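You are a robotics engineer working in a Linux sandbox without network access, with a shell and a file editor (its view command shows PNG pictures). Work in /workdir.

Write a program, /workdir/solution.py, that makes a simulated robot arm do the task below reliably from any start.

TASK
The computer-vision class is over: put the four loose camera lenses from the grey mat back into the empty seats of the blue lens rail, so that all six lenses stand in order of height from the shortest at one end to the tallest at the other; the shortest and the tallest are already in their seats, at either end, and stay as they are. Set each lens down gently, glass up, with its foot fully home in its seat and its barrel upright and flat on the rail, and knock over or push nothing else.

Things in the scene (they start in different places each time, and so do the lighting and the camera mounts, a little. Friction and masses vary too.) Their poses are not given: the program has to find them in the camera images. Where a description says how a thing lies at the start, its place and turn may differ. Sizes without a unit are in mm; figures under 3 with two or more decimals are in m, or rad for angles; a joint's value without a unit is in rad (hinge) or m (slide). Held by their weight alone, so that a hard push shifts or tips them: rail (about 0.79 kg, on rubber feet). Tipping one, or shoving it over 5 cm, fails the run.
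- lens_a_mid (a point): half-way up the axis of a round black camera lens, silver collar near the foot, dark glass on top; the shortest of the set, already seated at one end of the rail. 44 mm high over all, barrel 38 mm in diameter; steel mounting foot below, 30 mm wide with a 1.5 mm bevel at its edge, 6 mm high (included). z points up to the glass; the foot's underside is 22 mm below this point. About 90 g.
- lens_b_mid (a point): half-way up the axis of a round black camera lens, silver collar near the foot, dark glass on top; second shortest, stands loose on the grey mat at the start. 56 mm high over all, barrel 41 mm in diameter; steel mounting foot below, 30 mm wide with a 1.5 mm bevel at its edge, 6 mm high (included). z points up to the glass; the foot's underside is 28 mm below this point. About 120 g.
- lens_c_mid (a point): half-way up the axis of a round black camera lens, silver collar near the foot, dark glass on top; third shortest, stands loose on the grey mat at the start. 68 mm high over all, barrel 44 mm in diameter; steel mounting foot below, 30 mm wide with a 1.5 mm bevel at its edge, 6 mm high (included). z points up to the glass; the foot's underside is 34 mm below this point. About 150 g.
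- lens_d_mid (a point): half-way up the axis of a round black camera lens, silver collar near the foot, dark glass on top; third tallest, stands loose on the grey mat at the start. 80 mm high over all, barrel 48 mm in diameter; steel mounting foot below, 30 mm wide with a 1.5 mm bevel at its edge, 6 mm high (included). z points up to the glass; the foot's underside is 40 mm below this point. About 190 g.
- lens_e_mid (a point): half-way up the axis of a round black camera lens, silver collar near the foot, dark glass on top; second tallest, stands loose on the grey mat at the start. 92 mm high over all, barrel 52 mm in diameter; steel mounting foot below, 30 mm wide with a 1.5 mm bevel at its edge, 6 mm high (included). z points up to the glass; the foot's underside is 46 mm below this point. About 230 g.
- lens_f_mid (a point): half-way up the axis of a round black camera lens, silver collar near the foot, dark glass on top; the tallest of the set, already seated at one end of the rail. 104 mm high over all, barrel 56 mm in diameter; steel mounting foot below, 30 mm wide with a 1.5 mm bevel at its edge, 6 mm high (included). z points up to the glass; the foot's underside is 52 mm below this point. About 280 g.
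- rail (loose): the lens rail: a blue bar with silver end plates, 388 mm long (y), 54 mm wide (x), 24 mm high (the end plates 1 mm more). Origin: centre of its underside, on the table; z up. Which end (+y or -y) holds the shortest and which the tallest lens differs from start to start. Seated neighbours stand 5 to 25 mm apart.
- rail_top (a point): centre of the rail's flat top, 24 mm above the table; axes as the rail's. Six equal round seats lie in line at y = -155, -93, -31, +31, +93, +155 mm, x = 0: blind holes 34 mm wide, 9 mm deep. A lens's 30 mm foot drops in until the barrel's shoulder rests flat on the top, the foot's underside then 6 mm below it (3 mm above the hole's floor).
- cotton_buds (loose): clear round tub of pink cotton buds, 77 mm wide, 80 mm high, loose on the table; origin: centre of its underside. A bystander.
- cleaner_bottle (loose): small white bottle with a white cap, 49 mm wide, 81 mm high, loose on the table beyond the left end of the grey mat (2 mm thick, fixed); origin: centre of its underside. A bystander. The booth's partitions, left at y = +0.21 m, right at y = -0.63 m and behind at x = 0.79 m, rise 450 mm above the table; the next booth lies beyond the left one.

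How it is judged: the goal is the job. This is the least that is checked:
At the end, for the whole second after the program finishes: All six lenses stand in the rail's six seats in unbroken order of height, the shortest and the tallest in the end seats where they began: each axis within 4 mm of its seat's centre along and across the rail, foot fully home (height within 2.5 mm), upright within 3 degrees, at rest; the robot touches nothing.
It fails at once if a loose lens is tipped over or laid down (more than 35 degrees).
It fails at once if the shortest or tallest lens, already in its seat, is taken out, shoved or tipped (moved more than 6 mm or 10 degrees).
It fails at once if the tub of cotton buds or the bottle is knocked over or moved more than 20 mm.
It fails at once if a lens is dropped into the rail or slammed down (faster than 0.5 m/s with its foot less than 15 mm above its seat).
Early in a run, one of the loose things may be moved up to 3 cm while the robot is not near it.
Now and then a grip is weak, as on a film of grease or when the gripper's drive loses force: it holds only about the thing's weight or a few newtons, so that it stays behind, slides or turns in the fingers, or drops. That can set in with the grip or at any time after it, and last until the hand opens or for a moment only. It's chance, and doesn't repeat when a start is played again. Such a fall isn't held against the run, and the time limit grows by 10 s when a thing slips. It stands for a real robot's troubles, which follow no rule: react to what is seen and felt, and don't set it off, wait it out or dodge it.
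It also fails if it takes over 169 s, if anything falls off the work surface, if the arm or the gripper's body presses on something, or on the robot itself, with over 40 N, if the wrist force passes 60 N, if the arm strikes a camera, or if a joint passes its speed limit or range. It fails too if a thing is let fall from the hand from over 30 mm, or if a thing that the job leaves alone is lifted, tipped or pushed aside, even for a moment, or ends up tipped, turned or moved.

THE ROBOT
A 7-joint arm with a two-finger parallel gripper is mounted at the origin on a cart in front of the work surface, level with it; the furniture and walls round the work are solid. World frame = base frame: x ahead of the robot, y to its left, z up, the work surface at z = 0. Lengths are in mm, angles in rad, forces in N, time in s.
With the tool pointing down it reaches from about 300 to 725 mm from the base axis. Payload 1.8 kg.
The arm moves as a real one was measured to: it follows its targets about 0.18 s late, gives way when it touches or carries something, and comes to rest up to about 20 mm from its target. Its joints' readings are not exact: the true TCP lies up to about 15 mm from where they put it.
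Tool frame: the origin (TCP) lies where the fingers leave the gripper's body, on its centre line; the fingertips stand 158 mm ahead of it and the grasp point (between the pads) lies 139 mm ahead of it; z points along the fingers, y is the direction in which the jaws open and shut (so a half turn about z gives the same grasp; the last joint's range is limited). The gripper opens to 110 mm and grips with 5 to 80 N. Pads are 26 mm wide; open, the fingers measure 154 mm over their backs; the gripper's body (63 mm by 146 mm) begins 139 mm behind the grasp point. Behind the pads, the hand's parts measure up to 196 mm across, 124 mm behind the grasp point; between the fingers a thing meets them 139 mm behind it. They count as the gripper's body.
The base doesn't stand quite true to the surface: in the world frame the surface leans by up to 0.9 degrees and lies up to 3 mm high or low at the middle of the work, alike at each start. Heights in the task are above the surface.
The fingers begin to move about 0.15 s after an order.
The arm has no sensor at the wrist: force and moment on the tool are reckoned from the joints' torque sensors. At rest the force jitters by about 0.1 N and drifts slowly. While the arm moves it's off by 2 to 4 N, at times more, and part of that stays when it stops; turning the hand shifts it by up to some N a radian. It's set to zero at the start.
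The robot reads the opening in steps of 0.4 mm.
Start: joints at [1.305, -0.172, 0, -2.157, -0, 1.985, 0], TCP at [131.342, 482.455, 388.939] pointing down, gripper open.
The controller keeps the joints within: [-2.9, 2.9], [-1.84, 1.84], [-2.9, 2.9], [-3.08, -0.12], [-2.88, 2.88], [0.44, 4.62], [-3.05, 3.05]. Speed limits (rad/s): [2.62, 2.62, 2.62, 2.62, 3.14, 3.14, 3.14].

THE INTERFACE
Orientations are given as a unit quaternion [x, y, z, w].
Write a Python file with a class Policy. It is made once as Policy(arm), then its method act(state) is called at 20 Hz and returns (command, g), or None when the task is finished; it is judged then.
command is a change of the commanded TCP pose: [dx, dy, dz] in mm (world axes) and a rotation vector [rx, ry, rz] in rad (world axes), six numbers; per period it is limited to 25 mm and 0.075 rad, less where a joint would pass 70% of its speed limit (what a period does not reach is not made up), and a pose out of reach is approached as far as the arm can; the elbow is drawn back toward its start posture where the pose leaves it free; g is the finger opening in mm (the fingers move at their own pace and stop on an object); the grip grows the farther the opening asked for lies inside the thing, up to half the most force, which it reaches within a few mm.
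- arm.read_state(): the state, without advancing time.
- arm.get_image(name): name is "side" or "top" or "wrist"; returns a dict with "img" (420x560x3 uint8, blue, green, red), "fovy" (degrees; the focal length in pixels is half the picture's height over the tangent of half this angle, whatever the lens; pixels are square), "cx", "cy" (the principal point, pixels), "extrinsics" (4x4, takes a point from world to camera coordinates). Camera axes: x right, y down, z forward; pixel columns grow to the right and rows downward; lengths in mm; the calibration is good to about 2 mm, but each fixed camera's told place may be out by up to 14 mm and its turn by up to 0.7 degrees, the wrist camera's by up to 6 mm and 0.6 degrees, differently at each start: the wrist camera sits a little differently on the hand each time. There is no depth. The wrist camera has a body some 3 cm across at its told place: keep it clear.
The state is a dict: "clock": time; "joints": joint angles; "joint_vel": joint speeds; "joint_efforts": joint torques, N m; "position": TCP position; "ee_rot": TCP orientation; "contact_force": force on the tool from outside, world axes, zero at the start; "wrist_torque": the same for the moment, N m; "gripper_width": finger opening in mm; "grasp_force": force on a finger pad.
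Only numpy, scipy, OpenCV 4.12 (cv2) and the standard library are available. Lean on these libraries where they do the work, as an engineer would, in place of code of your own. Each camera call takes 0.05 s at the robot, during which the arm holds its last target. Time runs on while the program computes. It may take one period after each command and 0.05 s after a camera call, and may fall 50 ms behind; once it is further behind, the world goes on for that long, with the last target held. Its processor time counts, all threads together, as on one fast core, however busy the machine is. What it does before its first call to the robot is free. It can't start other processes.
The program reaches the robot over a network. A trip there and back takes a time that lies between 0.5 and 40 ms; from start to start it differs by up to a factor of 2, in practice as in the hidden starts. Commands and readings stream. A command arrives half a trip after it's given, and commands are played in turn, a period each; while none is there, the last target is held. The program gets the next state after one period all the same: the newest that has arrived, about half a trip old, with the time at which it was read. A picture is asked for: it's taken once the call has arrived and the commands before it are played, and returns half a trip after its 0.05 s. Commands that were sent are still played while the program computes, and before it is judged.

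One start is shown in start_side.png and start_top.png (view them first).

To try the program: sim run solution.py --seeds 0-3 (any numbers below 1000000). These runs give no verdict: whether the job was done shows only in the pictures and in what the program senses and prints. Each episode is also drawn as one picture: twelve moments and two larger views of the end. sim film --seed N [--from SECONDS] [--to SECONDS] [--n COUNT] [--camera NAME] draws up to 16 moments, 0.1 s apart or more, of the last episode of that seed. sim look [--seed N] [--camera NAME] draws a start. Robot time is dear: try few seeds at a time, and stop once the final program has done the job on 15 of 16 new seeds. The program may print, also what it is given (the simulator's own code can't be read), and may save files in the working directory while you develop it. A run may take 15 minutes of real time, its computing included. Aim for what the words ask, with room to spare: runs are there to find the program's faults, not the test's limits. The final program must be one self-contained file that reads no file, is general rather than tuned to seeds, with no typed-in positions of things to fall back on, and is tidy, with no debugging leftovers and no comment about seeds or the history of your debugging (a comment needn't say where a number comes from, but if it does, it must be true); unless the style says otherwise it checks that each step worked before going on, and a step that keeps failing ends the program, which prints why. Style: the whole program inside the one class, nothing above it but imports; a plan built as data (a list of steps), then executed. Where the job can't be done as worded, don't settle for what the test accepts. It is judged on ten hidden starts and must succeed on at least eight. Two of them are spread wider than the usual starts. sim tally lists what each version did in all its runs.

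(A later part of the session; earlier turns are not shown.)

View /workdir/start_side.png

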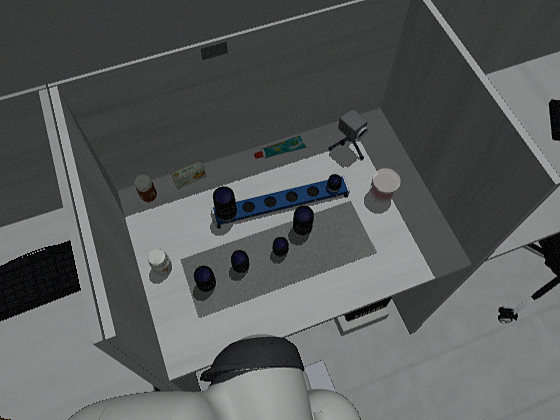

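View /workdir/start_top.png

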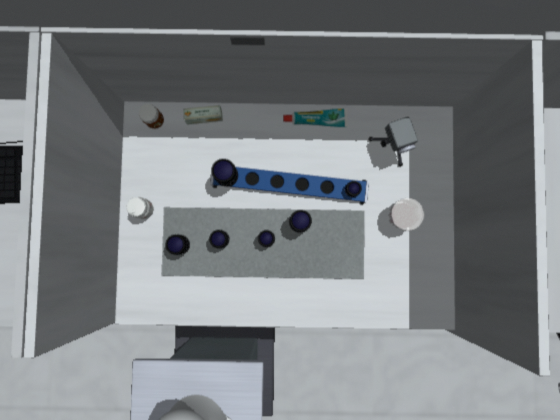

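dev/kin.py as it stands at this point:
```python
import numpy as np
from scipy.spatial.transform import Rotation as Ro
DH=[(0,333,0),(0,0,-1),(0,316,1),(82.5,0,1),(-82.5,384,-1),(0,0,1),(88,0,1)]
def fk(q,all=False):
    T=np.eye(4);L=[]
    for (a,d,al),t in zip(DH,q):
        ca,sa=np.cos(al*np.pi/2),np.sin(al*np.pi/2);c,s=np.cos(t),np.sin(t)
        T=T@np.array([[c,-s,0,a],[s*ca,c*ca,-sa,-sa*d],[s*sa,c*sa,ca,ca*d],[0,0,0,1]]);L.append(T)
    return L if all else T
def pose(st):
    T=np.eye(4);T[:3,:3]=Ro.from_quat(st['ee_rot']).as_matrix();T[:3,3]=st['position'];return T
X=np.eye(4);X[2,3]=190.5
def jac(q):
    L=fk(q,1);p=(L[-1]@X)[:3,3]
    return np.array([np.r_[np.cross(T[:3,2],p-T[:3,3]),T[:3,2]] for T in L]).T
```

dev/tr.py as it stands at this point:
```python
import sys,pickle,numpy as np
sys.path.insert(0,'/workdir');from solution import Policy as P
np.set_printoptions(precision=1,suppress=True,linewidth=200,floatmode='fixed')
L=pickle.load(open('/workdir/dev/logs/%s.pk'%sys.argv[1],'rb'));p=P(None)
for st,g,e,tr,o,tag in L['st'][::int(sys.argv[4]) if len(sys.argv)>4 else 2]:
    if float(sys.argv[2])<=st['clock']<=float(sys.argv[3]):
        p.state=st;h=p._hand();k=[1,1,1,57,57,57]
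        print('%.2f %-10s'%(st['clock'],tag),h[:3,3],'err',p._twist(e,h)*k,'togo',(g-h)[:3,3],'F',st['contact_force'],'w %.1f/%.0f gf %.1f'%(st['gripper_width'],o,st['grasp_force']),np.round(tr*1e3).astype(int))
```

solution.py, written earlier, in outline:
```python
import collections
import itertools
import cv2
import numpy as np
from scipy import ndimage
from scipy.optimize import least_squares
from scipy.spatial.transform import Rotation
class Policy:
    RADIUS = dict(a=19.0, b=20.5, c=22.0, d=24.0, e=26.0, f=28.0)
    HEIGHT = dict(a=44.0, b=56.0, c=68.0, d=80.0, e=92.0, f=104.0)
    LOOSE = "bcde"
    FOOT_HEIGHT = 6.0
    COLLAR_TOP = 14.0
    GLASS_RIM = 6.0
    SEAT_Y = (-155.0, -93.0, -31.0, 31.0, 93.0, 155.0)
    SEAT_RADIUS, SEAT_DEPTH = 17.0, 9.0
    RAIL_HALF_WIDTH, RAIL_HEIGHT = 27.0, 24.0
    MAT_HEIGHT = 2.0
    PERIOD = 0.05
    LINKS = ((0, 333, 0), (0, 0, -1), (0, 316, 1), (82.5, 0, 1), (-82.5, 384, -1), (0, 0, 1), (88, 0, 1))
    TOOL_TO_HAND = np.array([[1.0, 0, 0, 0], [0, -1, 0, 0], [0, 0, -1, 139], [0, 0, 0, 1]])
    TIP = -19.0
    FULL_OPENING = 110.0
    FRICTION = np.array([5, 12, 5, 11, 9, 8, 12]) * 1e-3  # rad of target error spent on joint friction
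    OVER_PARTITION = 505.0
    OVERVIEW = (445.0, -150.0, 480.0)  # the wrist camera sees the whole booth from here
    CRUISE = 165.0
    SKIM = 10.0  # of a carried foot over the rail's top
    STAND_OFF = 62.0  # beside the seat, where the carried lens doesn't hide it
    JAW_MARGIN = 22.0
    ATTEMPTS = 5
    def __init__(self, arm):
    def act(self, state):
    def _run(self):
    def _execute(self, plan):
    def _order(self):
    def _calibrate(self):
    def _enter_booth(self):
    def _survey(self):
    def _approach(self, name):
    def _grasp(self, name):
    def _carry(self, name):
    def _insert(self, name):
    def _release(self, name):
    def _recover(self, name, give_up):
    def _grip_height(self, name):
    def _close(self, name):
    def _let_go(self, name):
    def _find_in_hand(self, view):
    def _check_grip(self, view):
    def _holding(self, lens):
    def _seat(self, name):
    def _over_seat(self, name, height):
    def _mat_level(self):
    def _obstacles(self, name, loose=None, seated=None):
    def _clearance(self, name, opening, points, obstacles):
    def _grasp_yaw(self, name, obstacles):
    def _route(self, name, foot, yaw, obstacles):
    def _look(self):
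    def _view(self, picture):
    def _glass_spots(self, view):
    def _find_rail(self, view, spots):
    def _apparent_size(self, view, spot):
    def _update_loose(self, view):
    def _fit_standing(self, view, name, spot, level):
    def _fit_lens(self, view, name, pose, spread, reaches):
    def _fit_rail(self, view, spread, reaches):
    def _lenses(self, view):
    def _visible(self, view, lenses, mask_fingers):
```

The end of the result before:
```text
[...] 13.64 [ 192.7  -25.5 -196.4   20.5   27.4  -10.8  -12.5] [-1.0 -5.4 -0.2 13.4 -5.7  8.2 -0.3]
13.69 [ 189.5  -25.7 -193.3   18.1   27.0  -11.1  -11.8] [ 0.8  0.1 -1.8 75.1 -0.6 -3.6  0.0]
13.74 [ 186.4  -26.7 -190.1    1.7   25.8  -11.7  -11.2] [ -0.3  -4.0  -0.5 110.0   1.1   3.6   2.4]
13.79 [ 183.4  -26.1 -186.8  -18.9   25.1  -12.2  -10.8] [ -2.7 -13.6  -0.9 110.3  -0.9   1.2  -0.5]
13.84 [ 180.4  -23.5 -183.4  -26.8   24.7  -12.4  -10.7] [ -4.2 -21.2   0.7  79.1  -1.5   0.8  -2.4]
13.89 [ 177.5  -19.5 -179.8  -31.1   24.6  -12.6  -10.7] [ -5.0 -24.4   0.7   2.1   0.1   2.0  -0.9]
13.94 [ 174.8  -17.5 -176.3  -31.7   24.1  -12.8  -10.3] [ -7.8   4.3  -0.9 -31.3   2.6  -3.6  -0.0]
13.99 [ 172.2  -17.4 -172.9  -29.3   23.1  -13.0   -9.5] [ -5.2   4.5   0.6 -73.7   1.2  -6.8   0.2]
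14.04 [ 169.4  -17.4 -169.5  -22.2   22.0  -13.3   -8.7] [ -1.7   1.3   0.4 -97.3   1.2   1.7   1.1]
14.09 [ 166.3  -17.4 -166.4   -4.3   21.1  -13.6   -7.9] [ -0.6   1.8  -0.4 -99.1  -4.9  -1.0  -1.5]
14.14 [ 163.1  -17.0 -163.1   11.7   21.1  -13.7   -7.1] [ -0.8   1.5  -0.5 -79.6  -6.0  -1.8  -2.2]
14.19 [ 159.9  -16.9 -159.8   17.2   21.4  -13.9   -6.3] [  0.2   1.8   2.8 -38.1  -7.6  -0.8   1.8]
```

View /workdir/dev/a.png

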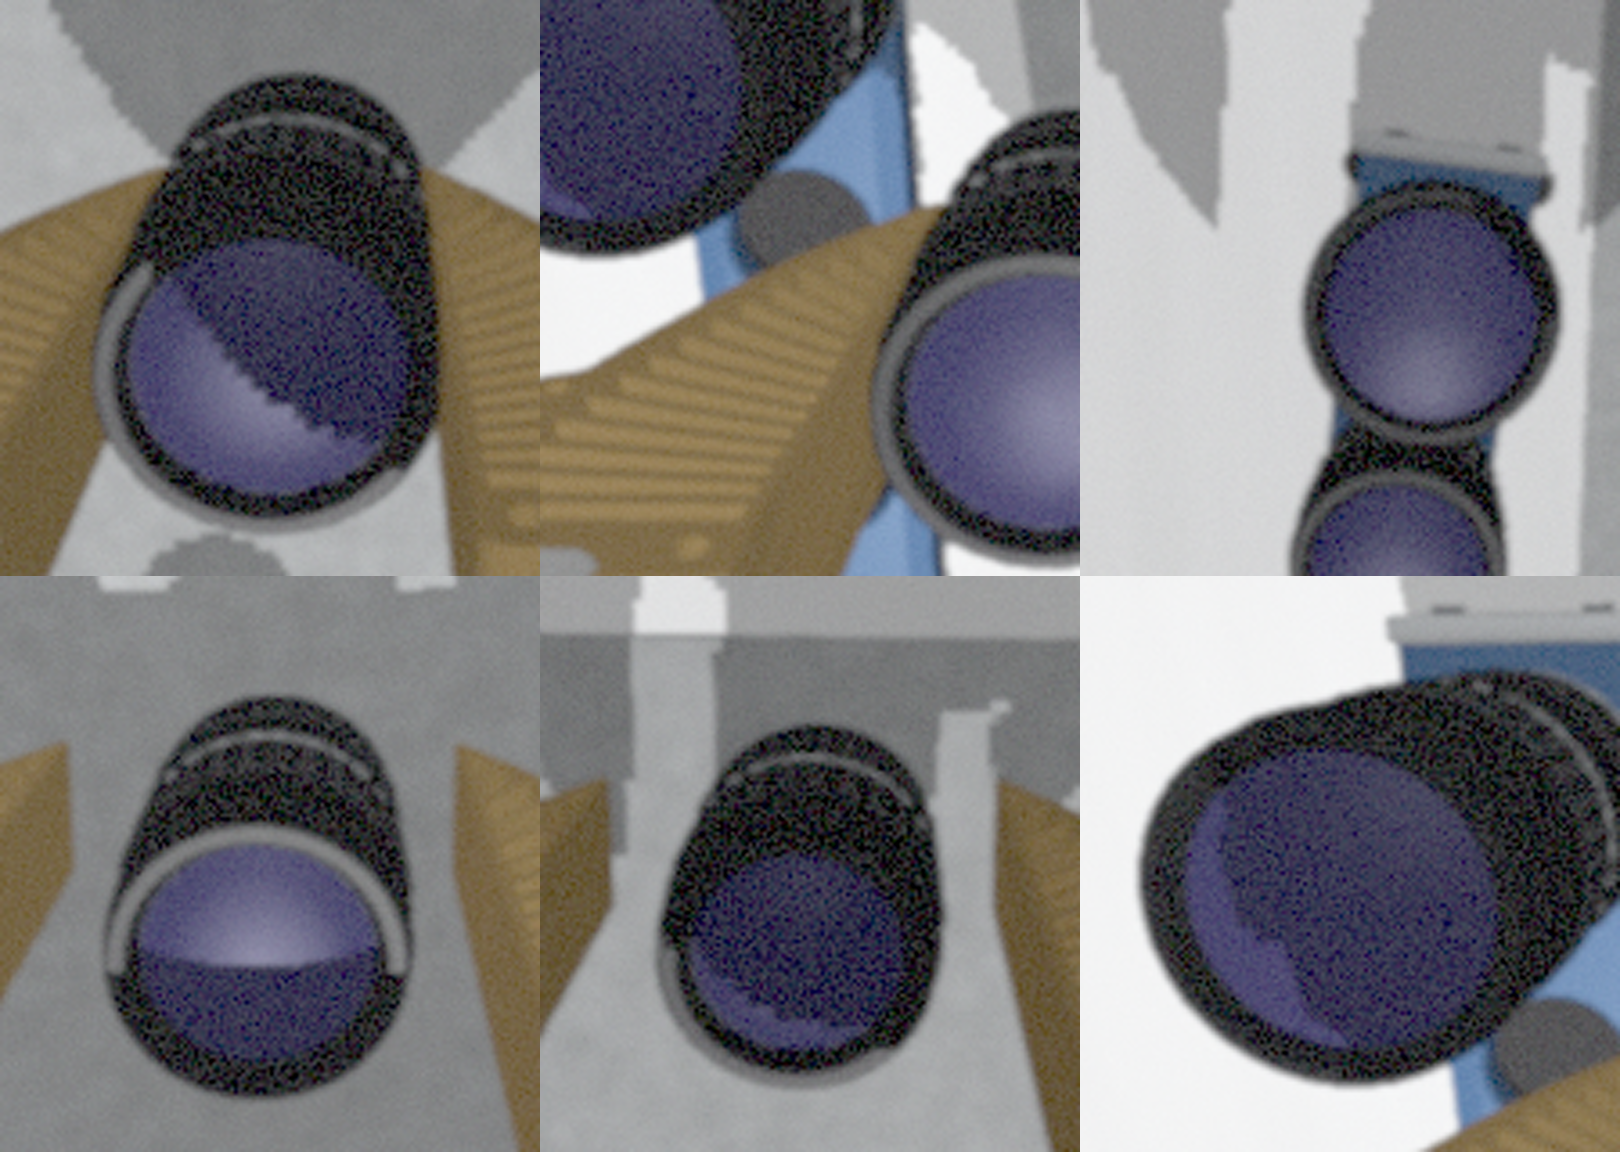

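```bash
cd /workdir; cat > dev/dyn.py <<'E'
import sys,pickle,numpy as np
from kin import *
MASS=[4.97,.65,3.23,3.59,1.23,1.67,2.0];COM=np.array([(0,0,-48),(0,-29,3),(28,39,-67),(-53,104,27),(-12,41,-38),(60,-14,-10),(10,0,140.)])
INE=[.01,.01,.025,.025,.03,.004,.008]
ID=[0,1,3,4,5,6]
def MJ(q):
    L=fk(q,1);Z=np.array([T[:3,2] for T in L]);O=np.array([T[:3,3] for T in L])/1e3;M=np.zeros((7,7))
    for i in range(7):
        c=O[i]+L[i][:3,:3]@COM[i]/1e3;Jv=np.cross(Z,c-O).T;Jw=Z.T.copy();Jv[:,i+1:]=0;Jw[:,i+1:]=0
        M+=MASS[i]*Jv.T@Jv+INE[i]*Jw.T@Jw
    p=O[6]+Z[6]*.107
    return M[np.ix_(ID,ID)],np.vstack([np.cross(Z,p-O).T,Z.T])[:,ID]
# kq6 dq6 f6 b6 kx kr dx dr arm delay mz
P0=np.r_[np.log([90,30,25,35,25,10]),np.log([9,6,5,3,2,1]),np.log([.6,1.2,1.,.6,.3,.3]),np.zeros(6),np.log([500,15,37,2,.15,.08]),0]
def mats(P,M,J):
    E=np.exp(P);A=J[:3].T@J[:3];B=J[3:].T@J[3:];I=np.eye(6)
    K=E[:,0:6,None]*I+E[:,24,None,None]*A+E[:,25,None,None]*B
    D=E[:,6:12,None]*I+E[:,26,None,None]*A+E[:,27,None,None]*B
    return K,D,M+E[:,28,None,None]*I,E[:,12:18],P[:,18:24]+P[:,30:31]*J[2]*10
def step(q,v,qc,K,D,M,f,b,h,ext=0):
    A=M+h*D+h*h*K;r=(M@v[...,None])[...,0]+h*((K@(qc-q)[...,None])[...,0]+b+ext)
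    v=v.copy()
    for it in range(3):
        for j in range(6):
            s=r[:,j]-(A[:,j]*v).sum(1)+A[:,j,j]*v[:,j];v[:,j]=np.sign(s)*np.maximum(abs(s)-h*f[:,j],0)/A[:,j,j]
    return q+h*v,v
def prep(t,Q,q,t0,t1):
    k=np.nonzero((t>t0)&(t<t1))[0];Qc=[]
    for i in k:
        T=fk(Q[i])@X;x=q[i].copy();x[2]=q[min(i+3,len(q)-1),2]
        for it in range(4):
            H=fk(x)@X;e=np.r_[T[:3,3]-H[:3,3],Ro.from_matrix(T[:3,:3]@H[:3,:3].T).as_rotvec()];x[ID]+=np.linalg.solve(jac(x)[:,ID],e)
        Qc.append(x[ID])
    return t[k],np.array(Qc),q[k][:,ID],[MJ(q[i]) for i in k]
def run(P,d):
    t,Qc,q,mj=d;n=len(P);x=np.tile(q[0],(n,1));v=0*x;dl=np.exp(P[:,29]);out=[0*x]
    tt=np.c_[t,t+.0499].ravel();QQ=np.stack([np.vstack([Qc[:1],Qc[:-1]]),Qc],1).reshape(-1,6)
    for i in range(len(t)-1):
        m=mats(P,*mj[i]);ns=max(1,round((t[i+1]-t[i])/.017));h=(t[i+1]-t[i])/ns
        for s in range(ns):
            ts=t[i]+h*(s+1)-dl;lo=max(0,2*i-16);qc=np.stack([np.interp(ts,tt[lo:2*i+4],QQ[lo:2*i+4,j]) for j in range(6)],1)
            x,v=step(x,v,qc,*m,h)
        e=x-q[i+1];out.append(e@mj[i][1].T*[1e3,1e3,1e3,200,200,100])
    return np.stack(out,1).reshape(n,-1)
if __name__=='__main__':
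    np.set_printoptions(precision=2,suppress=True,linewidth=200)
    a=pickle.load(open('dev/q.pk','rb'));b=pickle.load(open('dev/q2.pk','rb'))
    D=[prep(*a[:3],8.6,39),prep(*b[:3],9.5,23.3),prep(*b[:3],24.4,31.5),prep(*b[:3],35,49)]
    from scipy.optimize import least_squares
    def F(P): return np.hstack([run(P,d) for d in D]+[(P-P0)*3])
    def Jc(p):
        R=F(np.vstack([p+.02*np.eye(len(p)),p-.02*np.eye(len(p))]));return (R[:len(p)]-R[len(p):]).T/.04
    r=least_squares(lambda p:F(p[None])[0],P0,Jc,loss='soft_l1',max_nfev=25,verbose=1);p=r.x
    print(np.exp(p[:18]).reshape(3,6),p[18:24],np.exp(p[24:30]),p[30]);np.save('dev/P.npy',p)
    for d in D: print(run(p[None],d).reshape(-1,6).std(0))
E
time python3 dev/dyn.py
```

```text
`xtol` termination condition is satisfied.
Function evaluations 23, initial cost 1.3328e+04, final cost 1.5100e+03, first-order optimality 1.88e+00.
[[16.55 31.64 16.51 44.08 23.29 18.4 ]
 [ 7.15  6.12  3.5   3.55  1.68  1.62]
 [ 0.19  0.93  0.75  0.98  0.75  0.62]] [ 0.08  0.94 -0.06 -0.16  0.11 -0.08] [326.11  16.96  29.37   1.08   0.05   0.08] -0.24049606574753848
[0.35 1.65 0.29 0.06 0.22 0.28]
[0.82 1.18 1.92 0.33 0.43 0.41]
[0.4  0.51 0.78 0.12 0.28 0.18]
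[0.49 1.16 1.93 0.25 0.45 0.22]

real	0m46.652s
user	0m50.862s
sys	0m0.147s
```

```bash
cd /workdir; cat > dev/tune.py <<'E'
from dyn import *
from scipy.optimize import differential_evolution
np.set_printoptions(precision=2,suppress=True,linewidth=200)
p=np.load('dev/P.npy')
def ik(pos,yaw):
    x=np.array([0,0.2,0,-2.2,0,2.4,1.3]);R=(Ro.from_euler('z',yaw)*Ro.from_euler('x',np.pi)).as_matrix()
    for it in range(12):
        H=fk(x)@X;e=np.r_[pos-H[:3,3],Ro.from_matrix(R@H[:3,:3].T).as_rotvec()];x[ID]+=np.linalg.solve(jac(x)[:,ID],e)
    return x
# reference
seq=[((60,-150,-60),300,1.0,0),((4,5,0),60,0,0),((0,0,-110),130,.8,0),((-3,2,-4),40,1.2,0),((0,0,32),60,0,1),((90,80,0),120,.6,1),((62,-25,0),60,.8,1),((1,-1,-1),30,1.0,0),((0,0,-15),-14,0,0)]
G=[np.zeros(3)]*20;W=[0]*20
for d,sp,w,pic in seq:
    d=np.array(d,float);L=np.linalg.norm(d);n=round((np.pi/2*max(L/sp,np.sqrt(L/400)) if sp>0 else L/-sp)/.05);s=G[-1]
    for i in range(1,n+1):
        G.append(s+d*((1-np.cos(np.pi*i/n))/2 if sp>0 else i/n));W.append(.02 if sp==300 else (4 if sp<0 else .25 if sp!=60 else .6))
        if pic and i%5==0:G.append(G[-1]);W.append(W[-1])
    for i in range(round(w/.05)):G.append(G[-1]);W.append(.2 if i<10 else (.5 if sp==300 else 3))
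G=np.array(G);W=np.array(W)
rng=np.random.default_rng(0);NV=12
V=[]
for k in range(NV):
    q=ik([(420,-300,190),(590,-50,210),(400,50,190),(600,-250,210)][k%4],-1.6);M,J=MJ(q)
    P=p.copy();P[12:18]+=rng.normal(0,.2,6);P[12]+=rng.uniform(0,.8);P[29]=np.log(rng.uniform(.07,.12));P[:12]+=rng.normal(0,.1,12);P[30]+=rng.uniform(-.2,.1)
    m=[x[0] for x in mats(P[None],M,J)];K0=mats(p[None],M,J)[0][0]
    z=(fk(q)@X)[:3,2];Jg=J.copy();Jg[:3]+=np.cross(J[3:].T,z*.2225).T;Jg[:3]*=1e3
    V.append(m+[np.exp(P[29]),Jg,np.linalg.inv(Jg),np.linalg.inv(K0)])
V=[np.array(x) for x in zip(*V)];f0=np.exp(p[12:18]);f0[0]=.3
mv=lambda A,x:(A@x[...,None])[...,0]
def sim(C,trace=False):
    C=C.T;n=len(C);K,D,M,f,b,dl,Jg,Ji,Ki=[np.repeat(x[None],n,0).reshape(-1,*x.shape[1:]) for x in V]
    aff,v0,afb,eps,ki,kp,cl,lead,vs,al=np.repeat(C,NV,0).T[...,None]
    q=np.zeros((n*NV,6));v=q.copy();I=q.copy();ex=q.copy();H=[q.copy()]*5;cost=0;T=[];ar=np.arange(n*NV)
    for i in range(len(G)):
        g=Ji[:,:,:3]@G[i];ex=ex+al*(Ji[:,:,:3]@G[max(i-3,0)]-ex);sp=Ji[:,:,:3]@(G[i]-G[max(i-1,0)])/.05
        if i and not sp.any() and i+1<len(G) and (G[i+1]!=G[i]).any() and (G[i-1]!=G[i-2]).any(): sp=Ji[:,:,:3]@(G[i+1]-G[i])/.05
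        e=ex-q;E=mv(Jg,e);T.append(E)
        cost=cost+W[i]*((E[:,:2]**2).sum(1)+.3*E[:,2]**2+.3*((57*E[:,3:5])**2).sum(1)*4)
        ep=e+lead*(al*(Ji[:,:,:3]@G[max(i-2,0)]-ex)/.05-v)
        I=I+ki*.05*np.clip(ep,-cl,cl)/(1+np.linalg.norm(sp,axis=1,keepdims=True)/vs)
        u=g+I+kp*ep+mv(Ki,f0*(aff*np.clip(sp/v0,-1,1)+afb*np.clip(ep/eps,-1,1)));H=H[1:]+[u];HH=np.array(H)
        for s in range(3):
            x=3+((s+1)/3-dl/.05);k=np.floor(x).astype(int);w=(x-k)[:,None]
            q,v=step(q,v,HH[k,ar]*(1-w)+HH[k+1,ar]*w,K,D,M,f,b,.05/3)
    if trace: return np.array(T)
    return np.sqrt(np.minimum(cost/W.sum(),1e4).reshape(n,NV).mean(1))
if __name__=='__main__':
    base=np.array([0,.02,0,.005,2,0,.01,0,.3,.35]);print(sim(base[:,None]))
    B=[(0,1.2),(.003,.06),(0,1),(.001,.02),(0,10),(0,1),(.002,.02),(0,.25),(.05,2),(.28,.55)]
    r=differential_evolution(sim,B,vectorized=True,updating='deferred',popsize=6,maxiter=40,polish=False,seed=1);print(r.x.round(4).tolist(),r.fun)
    T=sim(r.x[:,None],True)
    for i in range(20,len(G),6):print(i,G[i],W[i],abs(T[i,:,:3]).max(0),np.sqrt((T[i]**2).mean(0))*[1,1,1,57,57,57])
E
time python3 dev/tune.py
```

```text
[4.61]
[0.8384, 0.0394, 0.3864, 0.0096, 3.1255, 0.7838, 0.0125, 0.0597, 0.3884, 0.2843] 1.202277478802267
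20 [ 0.34 -0.84 -0.34] 0.02 [1.33 0.39 2.53] [0.66 0.21 1.62 0.05 0.15 0.  ]
26 [ 15.  -37.5 -15. ] 0.02 [1.69 4.18 2.64] [0.83 3.4  1.98 0.06 0.21 0.25]
32 [  40.96 -102.4   -40.96] 0.02 [3.88 7.75 6.51] [1.87 5.02 3.74 0.11 0.31 0.5 ]
38 [  58.67 -146.67  -58.67] 0.02 [3.71 3.75 3.9 ] [1.55 2.23 2.47 0.06 0.22 0.31]
44 [  60. -150.  -60.] 0.2 [2.51 4.51 2.89] [1.27 3.5  1.76 0.09 0.22 0.35]
50 [  60. -150.  -60.] 0.2 [1.58 3.31 2.04] [1.01 2.19 1.38 0.07 0.2  0.14]
56 [  60. -150.  -60.] 0.5 [1.44 2.11 1.79] [0.67 1.25 1.26 0.07 0.15 0.13]
62 [  62.  -147.5  -60. ] 0.6 [1.01 1.2  0.76] [0.56 0.69 0.42 0.04 0.09 0.14]
68 [  64.   -145.    -65.85] 0.25 [3.03 2.64 1.33] [1.74 1.5  0.68 0.05 0.16 0.11]
74 [  64.   -145.    -93.22] 0.25 [2.99 2.32 3.08] [1.56 0.96 1.94 0.1  0.22 0.36]
80 [  64.   -145.   -130.77] 0.25 [3.15 3.18 2.66] [1.94 1.26 1.46 0.11 0.36 0.33]
86 [  64.   -145.   -160.95] 0.25 [2.61 1.03 2.83] [1.44 0.65 1.51 0.1  0.25 0.3 ]
92 [  64. -145. -170.] 0.2 [5.09 3.43 3.08] [2.94 1.25 2.25 0.17 0.46 0.28]
98 [  64. -145. -170.] 0.2 [2.78 3.25 3.4 ] [1.34 1.31 1.49 0.1  0.24 0.23]
104 [  64. -145. -170.] 3.0 [1.08 0.82 2.6 ] [0.65 0.46 1.74 0.05 0.15 0.16]
110 [  61.44 -143.29 -173.41] 0.25 [0.69 0.79 2.11] [0.4  0.38 1.38 0.04 0.1  0.12]
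116 [  61. -143. -174.] 0.2 [1.98 0.99 2.37] [1.01 0.57 1.46 0.08 0.18 0.15]
122 [  61. -143. -174.] 3.0 [1.34 1.16 1.49] [0.63 0.58 0.95 0.05 0.12 0.13]
128 [  61. -143. -174.] 3.0 [0.99 1.05 1.21] [0.58 0.5  0.66 0.04 0.12 0.12]
134 [  61. -143. -174.] 3.0 [1.04 0.65 1.16] [0.54 0.38 0.56 0.03 0.12 0.11]
140 [  61.   -143.   -167.64] 0.6 [1.13 0.72 1.23] [0.64 0.37 0.58 0.03 0.08 0.09]
146 [  61.   -143.   -153.62] 0.6 [2.83 1.51 5.02] [1.25 0.61 1.92 0.08 0.16 0.09]
152 [  61.   -143.   -143.08] 0.6 [3.19 1.24 1.61] [1.86 0.62 0.99 0.09 0.28 0.08]
158 [  62.94 -141.28 -142.  ] 0.25 [3.01 1.25 2.35] [1.53 0.56 1.21 0.09 0.29 0.07]
164 [  74.18 -131.28 -142.  ] 0.25 [2.89 2.19 1.52] [1.52 1.13 0.79 0.09 0.24 0.34]
170 [  92.94 -114.61 -142.  ] 0.25 [1.7  1.72 1.67] [1.04 0.95 0.82 0.06 0.13 0.42]
176 [ 114.78  -95.2  -142.  ] 0.25 [1.82 1.33 1.1 ] [0.97 0.66 0.63 0.05 0.16 0.3 ]
182 [ 134.55  -77.62 -142.  ] 0.25 [2.91 1.52 1.55] [1.21 0.74 0.67 0.07 0.24 0.31]
188 [ 147.57  -66.04 -142.  ] 0.25 [1.73 1.83 1.09] [1.16 0.98 0.42 0.05 0.15 0.33]
194 [ 151.  -63. -142.] 0.2 [1.7 1.2 1.5] [1.12 0.76 0.55 0.08 0.18 0.34]
200 [ 151.  -63. -142.] 0.2 [1.38 2.   1.15] [0.79 0.86 0.51 0.05 0.16 0.19]
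206 [ 151.12  -63.05 -142.  ] 0.6 [1.09 1.01 1.15] [0.52 0.7  0.56 0.06 0.15 0.18]
212 [ 155.39  -64.77 -142.  ] 0.6 [1.78 0.8  0.68] [0.88 0.42 0.31 0.06 0.15 0.18]
218 [ 164.92  -68.61 -142.  ] 0.6 [1.31 1.62 1.95] [0.56 0.76 0.79 0.04 0.1  0.12]
224 [ 177.84  -73.82 -142.  ] 0.6 [1.5  2.09 1.37] [0.78 0.83 0.98 0.04 0.1  0.15]
230 [ 191.58  -79.36 -142.  ] 0.6 [3.54 1.09 1.81] [1.85 0.69 1.35 0.13 0.29 0.19]
236 [ 203.42  -84.14 -142.  ] 0.6 [2.16 1.3  1.95] [1.15 0.68 1.27 0.07 0.19 0.19]
242 [ 211.02  -87.2  -142.  ] 0.6 [1.55 0.58 2.  ] [0.79 0.36 1.34 0.09 0.17 0.17]
248 [ 213.  -88. -142.] 0.2 [3.02 1.86 1.92] [1.41 0.88 1.04 0.1  0.21 0.22]
254 [ 213.  -88. -142.] 0.2 [1.41 0.87 0.96] [0.81 0.54 0.51 0.04 0.09 0.15]
260 [ 213.  -88. -142.] 3.0 [1.1  0.54 0.94] [0.65 0.34 0.41 0.03 0.09 0.14]
266 [ 214.  -89. -143.] 0.2 [1.05 0.33 0.5 ] [0.51 0.23 0.28 0.03 0.08 0.08]
272 [ 214.  -89. -143.] 0.2 [1.11 0.58 0.99] [0.6  0.35 0.63 0.03 0.08 0.07]
278 [ 214.  -89. -143.] 3.0 [0.96 0.56 0.77] [0.5  0.35 0.52 0.02 0.07 0.05]
284 [ 214.  -89. -143.] 3.0 [0.8  0.59 0.69] [0.52 0.36 0.43 0.02 0.06 0.05]
290 [ 214.    -89.   -146.57] 4.0 [0.69 0.55 0.41] [0.48 0.37 0.23 0.02 0.07 0.05]
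296 [ 214.    -89.   -150.86] 4.0 [1.92 1.38 1.71] [0.97 0.63 0.98 0.12 0.26 0.05]
302 [ 214.    -89.   -155.14] 4.0 [1.94 1.08 1.37] [0.82 0.43 0.68 0.07 0.21 0.05]

real	1m8.613s
user	1m6.448s
sys	0m2.516s
```

```bash
cd /workdir; sed -e 's/aff,v0,afb,eps,ki,kp,cl,lead,vs,al=/aff,v0,afb,eps,ki,kp,cl,lead,vs,al,am,x0,kph,dec=/' -e 's/cost=0;T=\[\]/cost=0;ph=q.copy();T=[]/' -e 's/^        u=g+I+kp\*ep+mv(Ki,f0\*(/        ph=np.clip(ph*dec+sp*.05\/x0+kph*ep,-1,1)\n        u=g+I+kp*ep+mv(Ki,f0*(am*ph+/' -e 's/.3,.35\]);print/.3,.35,0,1,0,1]);print/' -e 's/(.28,.55)\]/(.24,.5),(0,1.2),(.0003,.01),(0,150),(.7,1)]/' -e 's/maxiter=40/maxiter=110/' dev/tune.py > dev/tune2.py; sed -e 's/seed=1/seed=2/' dev/tune2.py > dev/tune3.py;  (python3 dev/tune3.py | head -2) & python3 dev/tune2.py | sed -n '1,2p;14,22p;38,60p'; wait
```

```text
[4.61]
[0.2373, 0.049, 0.0172, 0.0172, 2.8687, 0.4873, 0.0079, 0.155, 0.8845, 0.306, 0.7919, 0.0007, 146.7176, 0.9463] 0.8418779249442807
86 [  64.   -145.   -160.95] 0.25 [1.17 0.92 2.51] [0.66 0.44 1.79 0.05 0.12 0.21]
92 [  64. -145. -170.] 0.2 [0.96 0.52 3.29] [0.41 0.29 2.53 0.06 0.11 0.21]
98 [  64. -145. -170.] 0.2 [1.25 0.52 2.56] [0.6  0.24 1.57 0.07 0.17 0.21]
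104 [  64. -145. -170.] 3.0 [1.19 0.51 1.62] [0.56 0.26 0.91 0.05 0.13 0.21]
110 [  61.44 -143.29 -173.41] 0.25 [0.38 0.17 1.22] [0.16 0.11 0.68 0.02 0.05 0.22]
116 [  61. -143. -174.] 0.2 [1.67 1.16 1.13] [0.92 0.45 0.79 0.04 0.11 0.22]
122 [  61. -143. -174.] 3.0 [1.3  0.72 0.81] [0.73 0.4  0.47 0.04 0.07 0.22]
128 [  61. -143. -174.] 3.0 [0.61 0.48 0.78] [0.3  0.25 0.48 0.02 0.05 0.24]
134 [  61. -143. -174.] 3.0 [0.62 0.25 0.62] [0.27 0.17 0.35 0.02 0.04 0.24]
230 [ 191.58  -79.36 -142.  ] 0.6 [0.7  0.62 0.31] [0.37 0.28 0.13 0.02 0.04 0.09]
236 [ 203.42  -84.14 -142.  ] 0.6 [0.61 0.28 0.13] [0.26 0.15 0.08 0.02 0.05 0.09]
242 [ 211.02  -87.2  -142.  ] 0.6 [0.91 0.41 0.34] [0.44 0.22 0.26 0.02 0.05 0.1 ]
248 [ 213.  -88. -142.] 0.2 [1.22 0.77 0.6 ] [0.76 0.39 0.37 0.03 0.05 0.1 ]
254 [ 213.  -88. -142.] 0.2 [0.87 0.23 0.49] [0.47 0.13 0.34 0.01 0.04 0.1 ]
260 [ 213.  -88. -142.] 3.0 [0.51 0.28 0.48] [0.28 0.16 0.23 0.02 0.06 0.1 ]
266 [ 214.  -89. -143.] 0.2 [0.44 0.11 0.45] [0.22 0.07 0.2  0.01 0.03 0.09]
272 [ 214.  -89. -143.] 0.2 [0.53 0.46 0.58] [0.27 0.26 0.29 0.01 0.06 0.1 ]
278 [ 214.  -89. -143.] 3.0 [0.65 0.55 0.46] [0.33 0.26 0.24 0.02 0.06 0.1 ]
284 [ 214.  -89. -143.] 3.0 [0.67 0.36 0.42] [0.31 0.2  0.22 0.01 0.05 0.1 ]
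290 [ 214.    -89.   -146.57] 4.0 [0.76 0.3  0.6 ] [0.35 0.2  0.43 0.02 0.06 0.1 ]
296 [ 214.    -89.   -150.86] 4.0 [1.29 0.69 0.75] [0.72 0.34 0.46 0.06 0.16 0.1 ]
302 [ 214.    -89.   -155.14] 4.0 [1.07 0.72 0.59] [0.67 0.3  0.21 0.06 0.15 0.1 ]
[4.61]
[0.1902, 0.0562, 0.0223, 0.0128, 2.0222, 0.5921, 0.009, 0.1317, 1.045, 0.2948, 0.809, 0.0004, 144.016, 0.9017] 0.8417349789412298
```

```bash
cd /workdir; cat > dev/t4.py <<'E'
from tune2 import *
#aff,v0,afb,eps,ki,kp,cl,lead,vs,al,am,x0,kph,dec
C=np.array([[.2,.05,0,1,2.5,.5,.008,.14,1,.3,.8,.0005,145,.92],[0,.05,0,1,2.5,.5,.008,.14,1,.3,.9,.0005,145,.92],[0,.05,0,1,2.5,.5,.008,.14,1,.3,.85,.0005,100,.92],[0,.05,0,1,2.5,.5,.008,.14,100,.3,.85,.0005,100,.92],[0,.05,0,1,2.,.4,.008,.14,1,.3,.8,.0005,70,.92],[0,.05,0,1,2.5,.5,.008,.14,1,.3,1.1,.0005,100,.92]])
print(sim(C.T))
E
python3 dev/t4.py
cat > dev/an11.py <<'E'
import sys,pickle,numpy as np,cv2
sys.path.insert(0,'/workdir');from solution import Policy as P
from scipy.optimize import least_squares
np.set_printoptions(precision=2,suppress=True,linewidth=220)
L=pickle.load(open('dev/logs/2208538.pk','rb'))
def load(k):
    p=P(None);p.__dict__.update(L['pics'][k]['snap']);v=p._view(L['pics'][k]['p'])
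    b,g,r=cv2.split(cv2.GaussianBlur(L['pics'][k]['p']['img'].astype(np.float32),(0,0),.8));v['gray']=(b+g+r)/300;v['gl']=(g-b)/40
    return p,v
for k,nm,spot in ((4,'c',(267,130)),(4,'e',(256,285)),(15,'f',(122,188)),(22,'f',(256,168)),(24,'f',(265,162)),(35,'d',(263,290)),(37,'c',(262,281)),(2,'c',(268,143)),(2,'e',(262,237)),(2,'b',(244,348)),(22,'b',(446,288)),(34,'d',(262,225))):
    p,v=load(k);R,H=p.RADIUS[nm],p.HEIGHT[nm];vis=np.ones((420,560),bool)
    top=p._on_level(v,np.array(spot,float),H+(10 if nm=='f' else -4));G=p._upright(top,0)
    ring=lambda r,z:(p._ring(r,z),np.roll(p._ring(r,z),-1,0))
    f=p._fit(v,lambda at:[('gl',*ring(R-6,-2),0,2)],G,(10,10,.01,.01,.01,.01),(12,5,2),vis)
    def ol(at):
        A,B=ring(R,0);c=(np.linalg.inv(at)@v['camera'])[:3,3];ok=A@c<R*R+.1*R*np.hypot(*c[:2])-100*(np.hypot(*c[:2])>R)*0
        return [('gray',A[ok],B[ok],0,.01)]
    g=p._fit(v,ol,f['pose'],(5,5,20,.01,.01,.01),(5,3,2),vis);T=g['pose']
    pts,e,n,c=p._edges(v,v['gl'],*ring(R-6,-2),f['pose'],4,vis)
    def res(x):
        Q=pts*[x[0]/(R-6),x[0]/(R-6),0]+[0,0,x[1]];return np.r_[((e-p._project(v,T,Q))*n).sum(1),(x[1]+2)/3]
    x=least_squares(res,[R-6,-2],loss='soft_l1',f_scale=.5).x
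    print(k,nm,'foot',T[:3,3]-[0,0,H],'q %.2f'%g['quality'],g['count'],'glass',x,'rim %.2f ratio %.3f'%(R-x[0],x[0]/R),np.median(abs(res(x))).round(2))
for k in (1,15,24,32,34):
    p,v=load(k);p.rail=[f for f in L['fits'] if f['pic']==k and f['kind']=='seat'][0]['pose'];vis=p._visible(v,p._lenses(v),True)
    f=p._fit(v,lambda at:[p._rail_outline(v,at)[0][:3]+(-1,1)],p.rail,(5,5,20,1,.01,1),(5,3,2),vis)
    o=p._rail_outline(v,f['pose'])[1];pts,e,n,c=p._edges(v,v['rail'],o[1],o[2],f['pose'],5,vis);d=((e-p._project(v,f['pose'],pts))*n).sum(1);cam=(np.linalg.inv(f['pose'])@v['camera'])[:3,3]
    print(k,f['pose'][:3,3],f['pose'][2,:2]*57,f['swell'],f['count'],'cam',cam,[ (s,np.median(d[pts[:,0]*s>0]).round(2)) for s in (1,-1) if (pts[:,0]*s>0).any()])
E
python3 dev/an11.py
```

```text
[0.87 0.89 0.92 0.92 1.05 1.1 ]
4 c foot [ 418.87 -375.67   -7.61] q 1.00 48 glass [16.19  0.81] rim 5.81 ratio 0.736 0.25
4 e foot [ 424.72 -293.12   -8.64] q 0.70 30 glass [20.88 -3.19] rim 5.12 ratio 0.803 0.17
15 f foot [ 577.11 -277.93    8.53] q 0.93 30 glass [22.78 -2.58] rim 5.22 ratio 0.814 0.22
22 f foot [ 574.1  -278.99    9.83] q 0.67 48 glass [22.04  1.64] rim 5.96 ratio 0.787 0.24
24 f foot [ 577.1  -285.17    4.21] q 0.25 48 glass [14.78 81.27] rim 13.22 ratio 0.528 7.88
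35 d foot [453.14   1.37  -7.68] q 0.97 30 glass [18.03 -0.8 ] rim 5.97 ratio 0.751 0.19
37 c foot [ 418.4  -372.71   -8.5 ] q 0.97 30 glass [16.49 -2.3 ] rim 5.51 ratio 0.749 0.26
2 c foot [ 417.32 -378.07   -6.92] q 1.00 48 glass [15.77  8.12] rim 6.23 ratio 0.717 0.17
2 e foot [ 422.96 -298.27   -8.42] q 0.97 30 glass [20.11  1.59] rim 5.89 ratio 0.773 0.2
2 b foot [ 447.35 -159.53  -12.77] q 1.00 26 glass [14.3   0.99] rim 6.20 ratio 0.698 0.22
22 b foot [ 444.3  -156.53  -14.11] q 1.00 27 glass [14.87 -1.31] rim 5.63 ratio 0.725 0.25
34 d foot [453.88  -2.67  -6.93] q 1.00 30 glass [17.74  1.43] rim 6.26 ratio 0.739 0.26
Traceback (most recent call last):
  File "/workdir/dev/an11.py", line 25, in <module>
    p,v=load(k);p.rail=[f for f in L['fits'] if f['pic']==k and f['kind']=='seat'][0]['pose'];vis=p._visible(v,p._lenses(v),True)
                                                                                                               ~~~~~~~~~^^^
  File "/workdir/solution.py", line 490, in _lenses
    poses = {**self.loose, **{name: self._seat(name) for name in self.seated}}
                                    ~~~~~~~~~~^^^^^^
  File "/workdir/solution.py", line 322, in _seat
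    return self.rail @ self._upright((0, self.seat_y[name], -self.FOOT_HEIGHT), 0)
                                         ~~~~~~~~~~~^^^^^^
KeyError: 'a'
```

```bash
cd /workdir; sed -i "s/    p,v=load(k);p.rail=/    p,v=load(k);p.seat_y=L['pics'][5]['snap']['seat_y'];p.rail=/" dev/an11.py; python3 dev/an11.py | tail -5; python3 dev/tr.py 2208538 40 42.2 3;python3 dev/tr.py 2208538 49.5 50.6 3
```

```text
1 [ 591.86 -139.45   22.22] [0.03 0.11] [-1.28] 184 cam [-66.28 -38.57 657.34] [(1, np.float64(-2.0))]
15 [ 595.39 -126.03   17.72] [ 0.08 -0.48] [-0.36] 41 cam [ -81.34 -193.24  264.79] [(1, np.float64(-3.35))]
24 [ 594.87 -125.96   13.52] [0.06 0.21] [-1.04] 113 cam [  -0.98 -175.24  358.95] [(1, np.float64(-2.11)), (-1, np.float64(-2.06))]
32 [ 595.08 -122.75    8.18] [0.07 1.04] [-0.88] 92 cam [  -5.54 -171.83  349.96] [(1, np.float64(-1.87)), (-1, np.float64(-1.89))]
34 [ 596.83 -125.98   23.63] [-0.24 -0.67] [-0.5] 138 cam [-164.57   10.71  335.48] [(1, np.float64(-3.08))]
40.03 grasp e    [ 577.9 -222.3   68.8] err [-2.3 -0.3 -1.5  0.0  0.2 -0.0] togo [ 2.4  0.8 -0.3] F [-5.2  0.0 -1.7] w 74.1/74 gf 0.0 [ -3 -13   2   1   3  -3  -4]
40.18 grasp e    [ 587.1 -225.6   76.4] err [ 6.8 -3.9  7.4 -0.4 -0.8  0.0] togo [-6.8  4.0 -8.0] F [-1.9 -1.7  1.1] w 74.1/74 gf 0.0 [ -3 -12   2  -2   3  -3  -3]
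40.33 grasp e    [ 582.6 -223.5   72.1] err [ 2.3 -2.0  3.5 -0.2 -0.3  0.0] togo [-2.3  2.0 -3.6] F [-3.1 -0.0 -1.0] w 74.1/74 gf 0.0 [ -2 -11   3  -6   4  -3  -2]
40.48 grasp e    [ 575.3 -220.2   64.1] err [-5.0  1.3 -4.4  0.2  0.6  0.1] togo [ 5.0 -1.3  4.4] F [-5.5  0.8 -1.4] w 74.1/74 gf 0.0 [ -2 -11   3  -3   4  -2  -2]
40.63 grasp e    [ 578.4 -221.3   66.4] err [-1.9  0.2 -2.1  0.1  0.3  0.1] togo [ 1.9 -0.2  2.1] F [-6.0  2.0 -0.7] w 74.1/74 gf 0.0 [ -2 -12   3  -1   4  -2  -1]
40.78 grasp e    [ 586.5 -224.4   74.4] err [ 6.1 -2.8  5.9 -0.3 -0.7  0.1] togo [-6.1  2.8 -5.9] F [-2.6  0.8  0.1] w 74.1/74 gf 0.0 [ -2 -12   3  -5   5  -1   0]
40.93 grasp e    [ 583.6 -223.3   72.3] err [ 3.3 -1.8  3.8 -0.2 -0.4  0.1] togo [-3.3  1.8 -3.8] F [-1.7  1.8 -1.4] w 74.1/74 gf 0.0 [ -2 -11   3  -9   5  -1   0]
41.08 grasp e    [ 576.3 -220.5   65.7] err [-4.1  1.1 -2.8  0.1  0.4  0.1] togo [ 4.1 -1.1  2.8] F [-3.1 -1.0 -0.0] w 74.1/74 gf 0.0 [ -1 -11   3  -7   5  -1   1]
41.23 grasp e    [ 576.9 -220.7   66.0] err [-3.4  0.8 -2.5  0.1  0.4  0.1] togo [ 3.4 -0.8  2.5] F [-3.5  1.2  0.8] w 74.1/74 gf 0.0 [ -1 -11   3  -4   6   0   2]
41.38 grasp e    [ 583.0 -223.1   71.3] err [ 2.7 -1.5  2.8 -0.1 -0.3  0.1] togo [-2.7  1.5 -2.8] F [-3.7 -0.0 -0.6] w 74.1/74 gf 0.0 [ -1 -11   3  -5   6   0   2]
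41.53 grasp e    [ 582.7 -222.9   71.0] err [ 2.4 -1.4  2.5 -0.1 -0.3  0.1] togo [-2.4  1.4 -2.5] F [-2.3 -0.7 -0.9] w 74.1/42 gf 0.0 [ -1 -11   3  -8   6   1   3]
41.68 grasp e    [ 578.1 -221.1   66.9] err [-2.2  0.4 -1.6  0.1  0.2  0.1] togo [ 2.2 -0.4  1.6] F [2.0 1.0 3.6] w 52.5/42 gf 4.7 [ -1 -10   3  -7   7   1   4]
41.83 grasp e    [ 579.9 -220.9   67.3] err [-0.4  0.6 -1.2 -0.0 -0.0  0.1] togo [ 0.4 -0.6  1.2] F [-4.8  0.2 -2.5] w 48.8/42 gf 40.0 [ -1 -10   3  -6   7  -1   4]
41.98 grasp e    [ 580.1 -221.0   67.4] err [-0.2  0.6 -1.1 -0.0 -0.0  0.1] togo [ 0.2 -0.6  1.1] F [-4.9  0.8 -2.8] w 48.8/42 gf 40.0 [ -1 -10   3  -4   7  -3   5]
42.13 recover e  [ 580.1 -221.0   67.4] err [0.0 0.0 0.0 0.0 0.0 0.0] togo [0.0 0.0 0.7] F [-4.9  0.8 -2.7] w 48.8/42 gf 40.0 [ -1 -10   3  -3   7  -4   5]
49.61 grasp e    [455.7   7.4  25.8] err [ 0.5 -0.7  0.1  0.0 -0.1 -0.1] togo [-0.5  0.7 -0.1] F [-3.2  0.8 -1.3] w 74.1/74 gf 0.0 [ -1 -10   2  -7   3  18   3]
49.76 grasp e    [455.7   8.3  25.8] err [ 0.5  0.1  0.1  0.0 -0.1 -0.0] togo [-0.5 -0.1 -0.1] F [-3.5  1.1 -1.4] w 74.1/42 gf 0.0 [ -1 -10   2  -7   3  18   2]
49.91 grasp e    [455.7   8.2  25.8] err [ 0.5  0.1  0.1  0.0 -0.1 -0.0] togo [-0.5 -0.1 -0.1] F [-3.3  1.2 -1.5] w 74.1/42 gf 0.0 [ -1 -10   2  -7   3  17   2]
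50.06 grasp e    [455.7   7.7  25.7] err [ 0.6 -0.4  0.1  0.0 -0.1 -0.1] togo [-0.6  0.4 -0.1] F [-4.3  0.9 -2.9] w 45.7/42 gf 17.3 [ -1 -10   2  -6   3  16   2]
50.21 grasp e    [455.7   7.7  25.7] err [ 0.6 -0.4  0.1 -0.0 -0.1 -0.1] togo [-0.6  0.4 -0.1] F [-3.6  0.6 -2.6] w 44.6/42 gf 40.0 [ -1 -10   2  -6   3  15   1]
50.36 grasp e    [455.7   8.0  25.7] err [ 0.6 -0.1  0.1 -0.0 -0.1 -0.1] togo [-0.6  0.1 -0.1] F [-3.7  1.0 -2.0] w 44.6/42 gf 40.0 [ -1 -10   2  -6   3  14   1]
50.51 recover e  [455.7   8.1  25.7] err [-0.0 -0.0 -0.0 -0.0  0.0 -0.0] togo [0.0 0.0 1.8] F [-3.7  1.3 -1.9] w 44.6/42 gf 40.0 [ -1 -10   2  -6   3  14   1]
```

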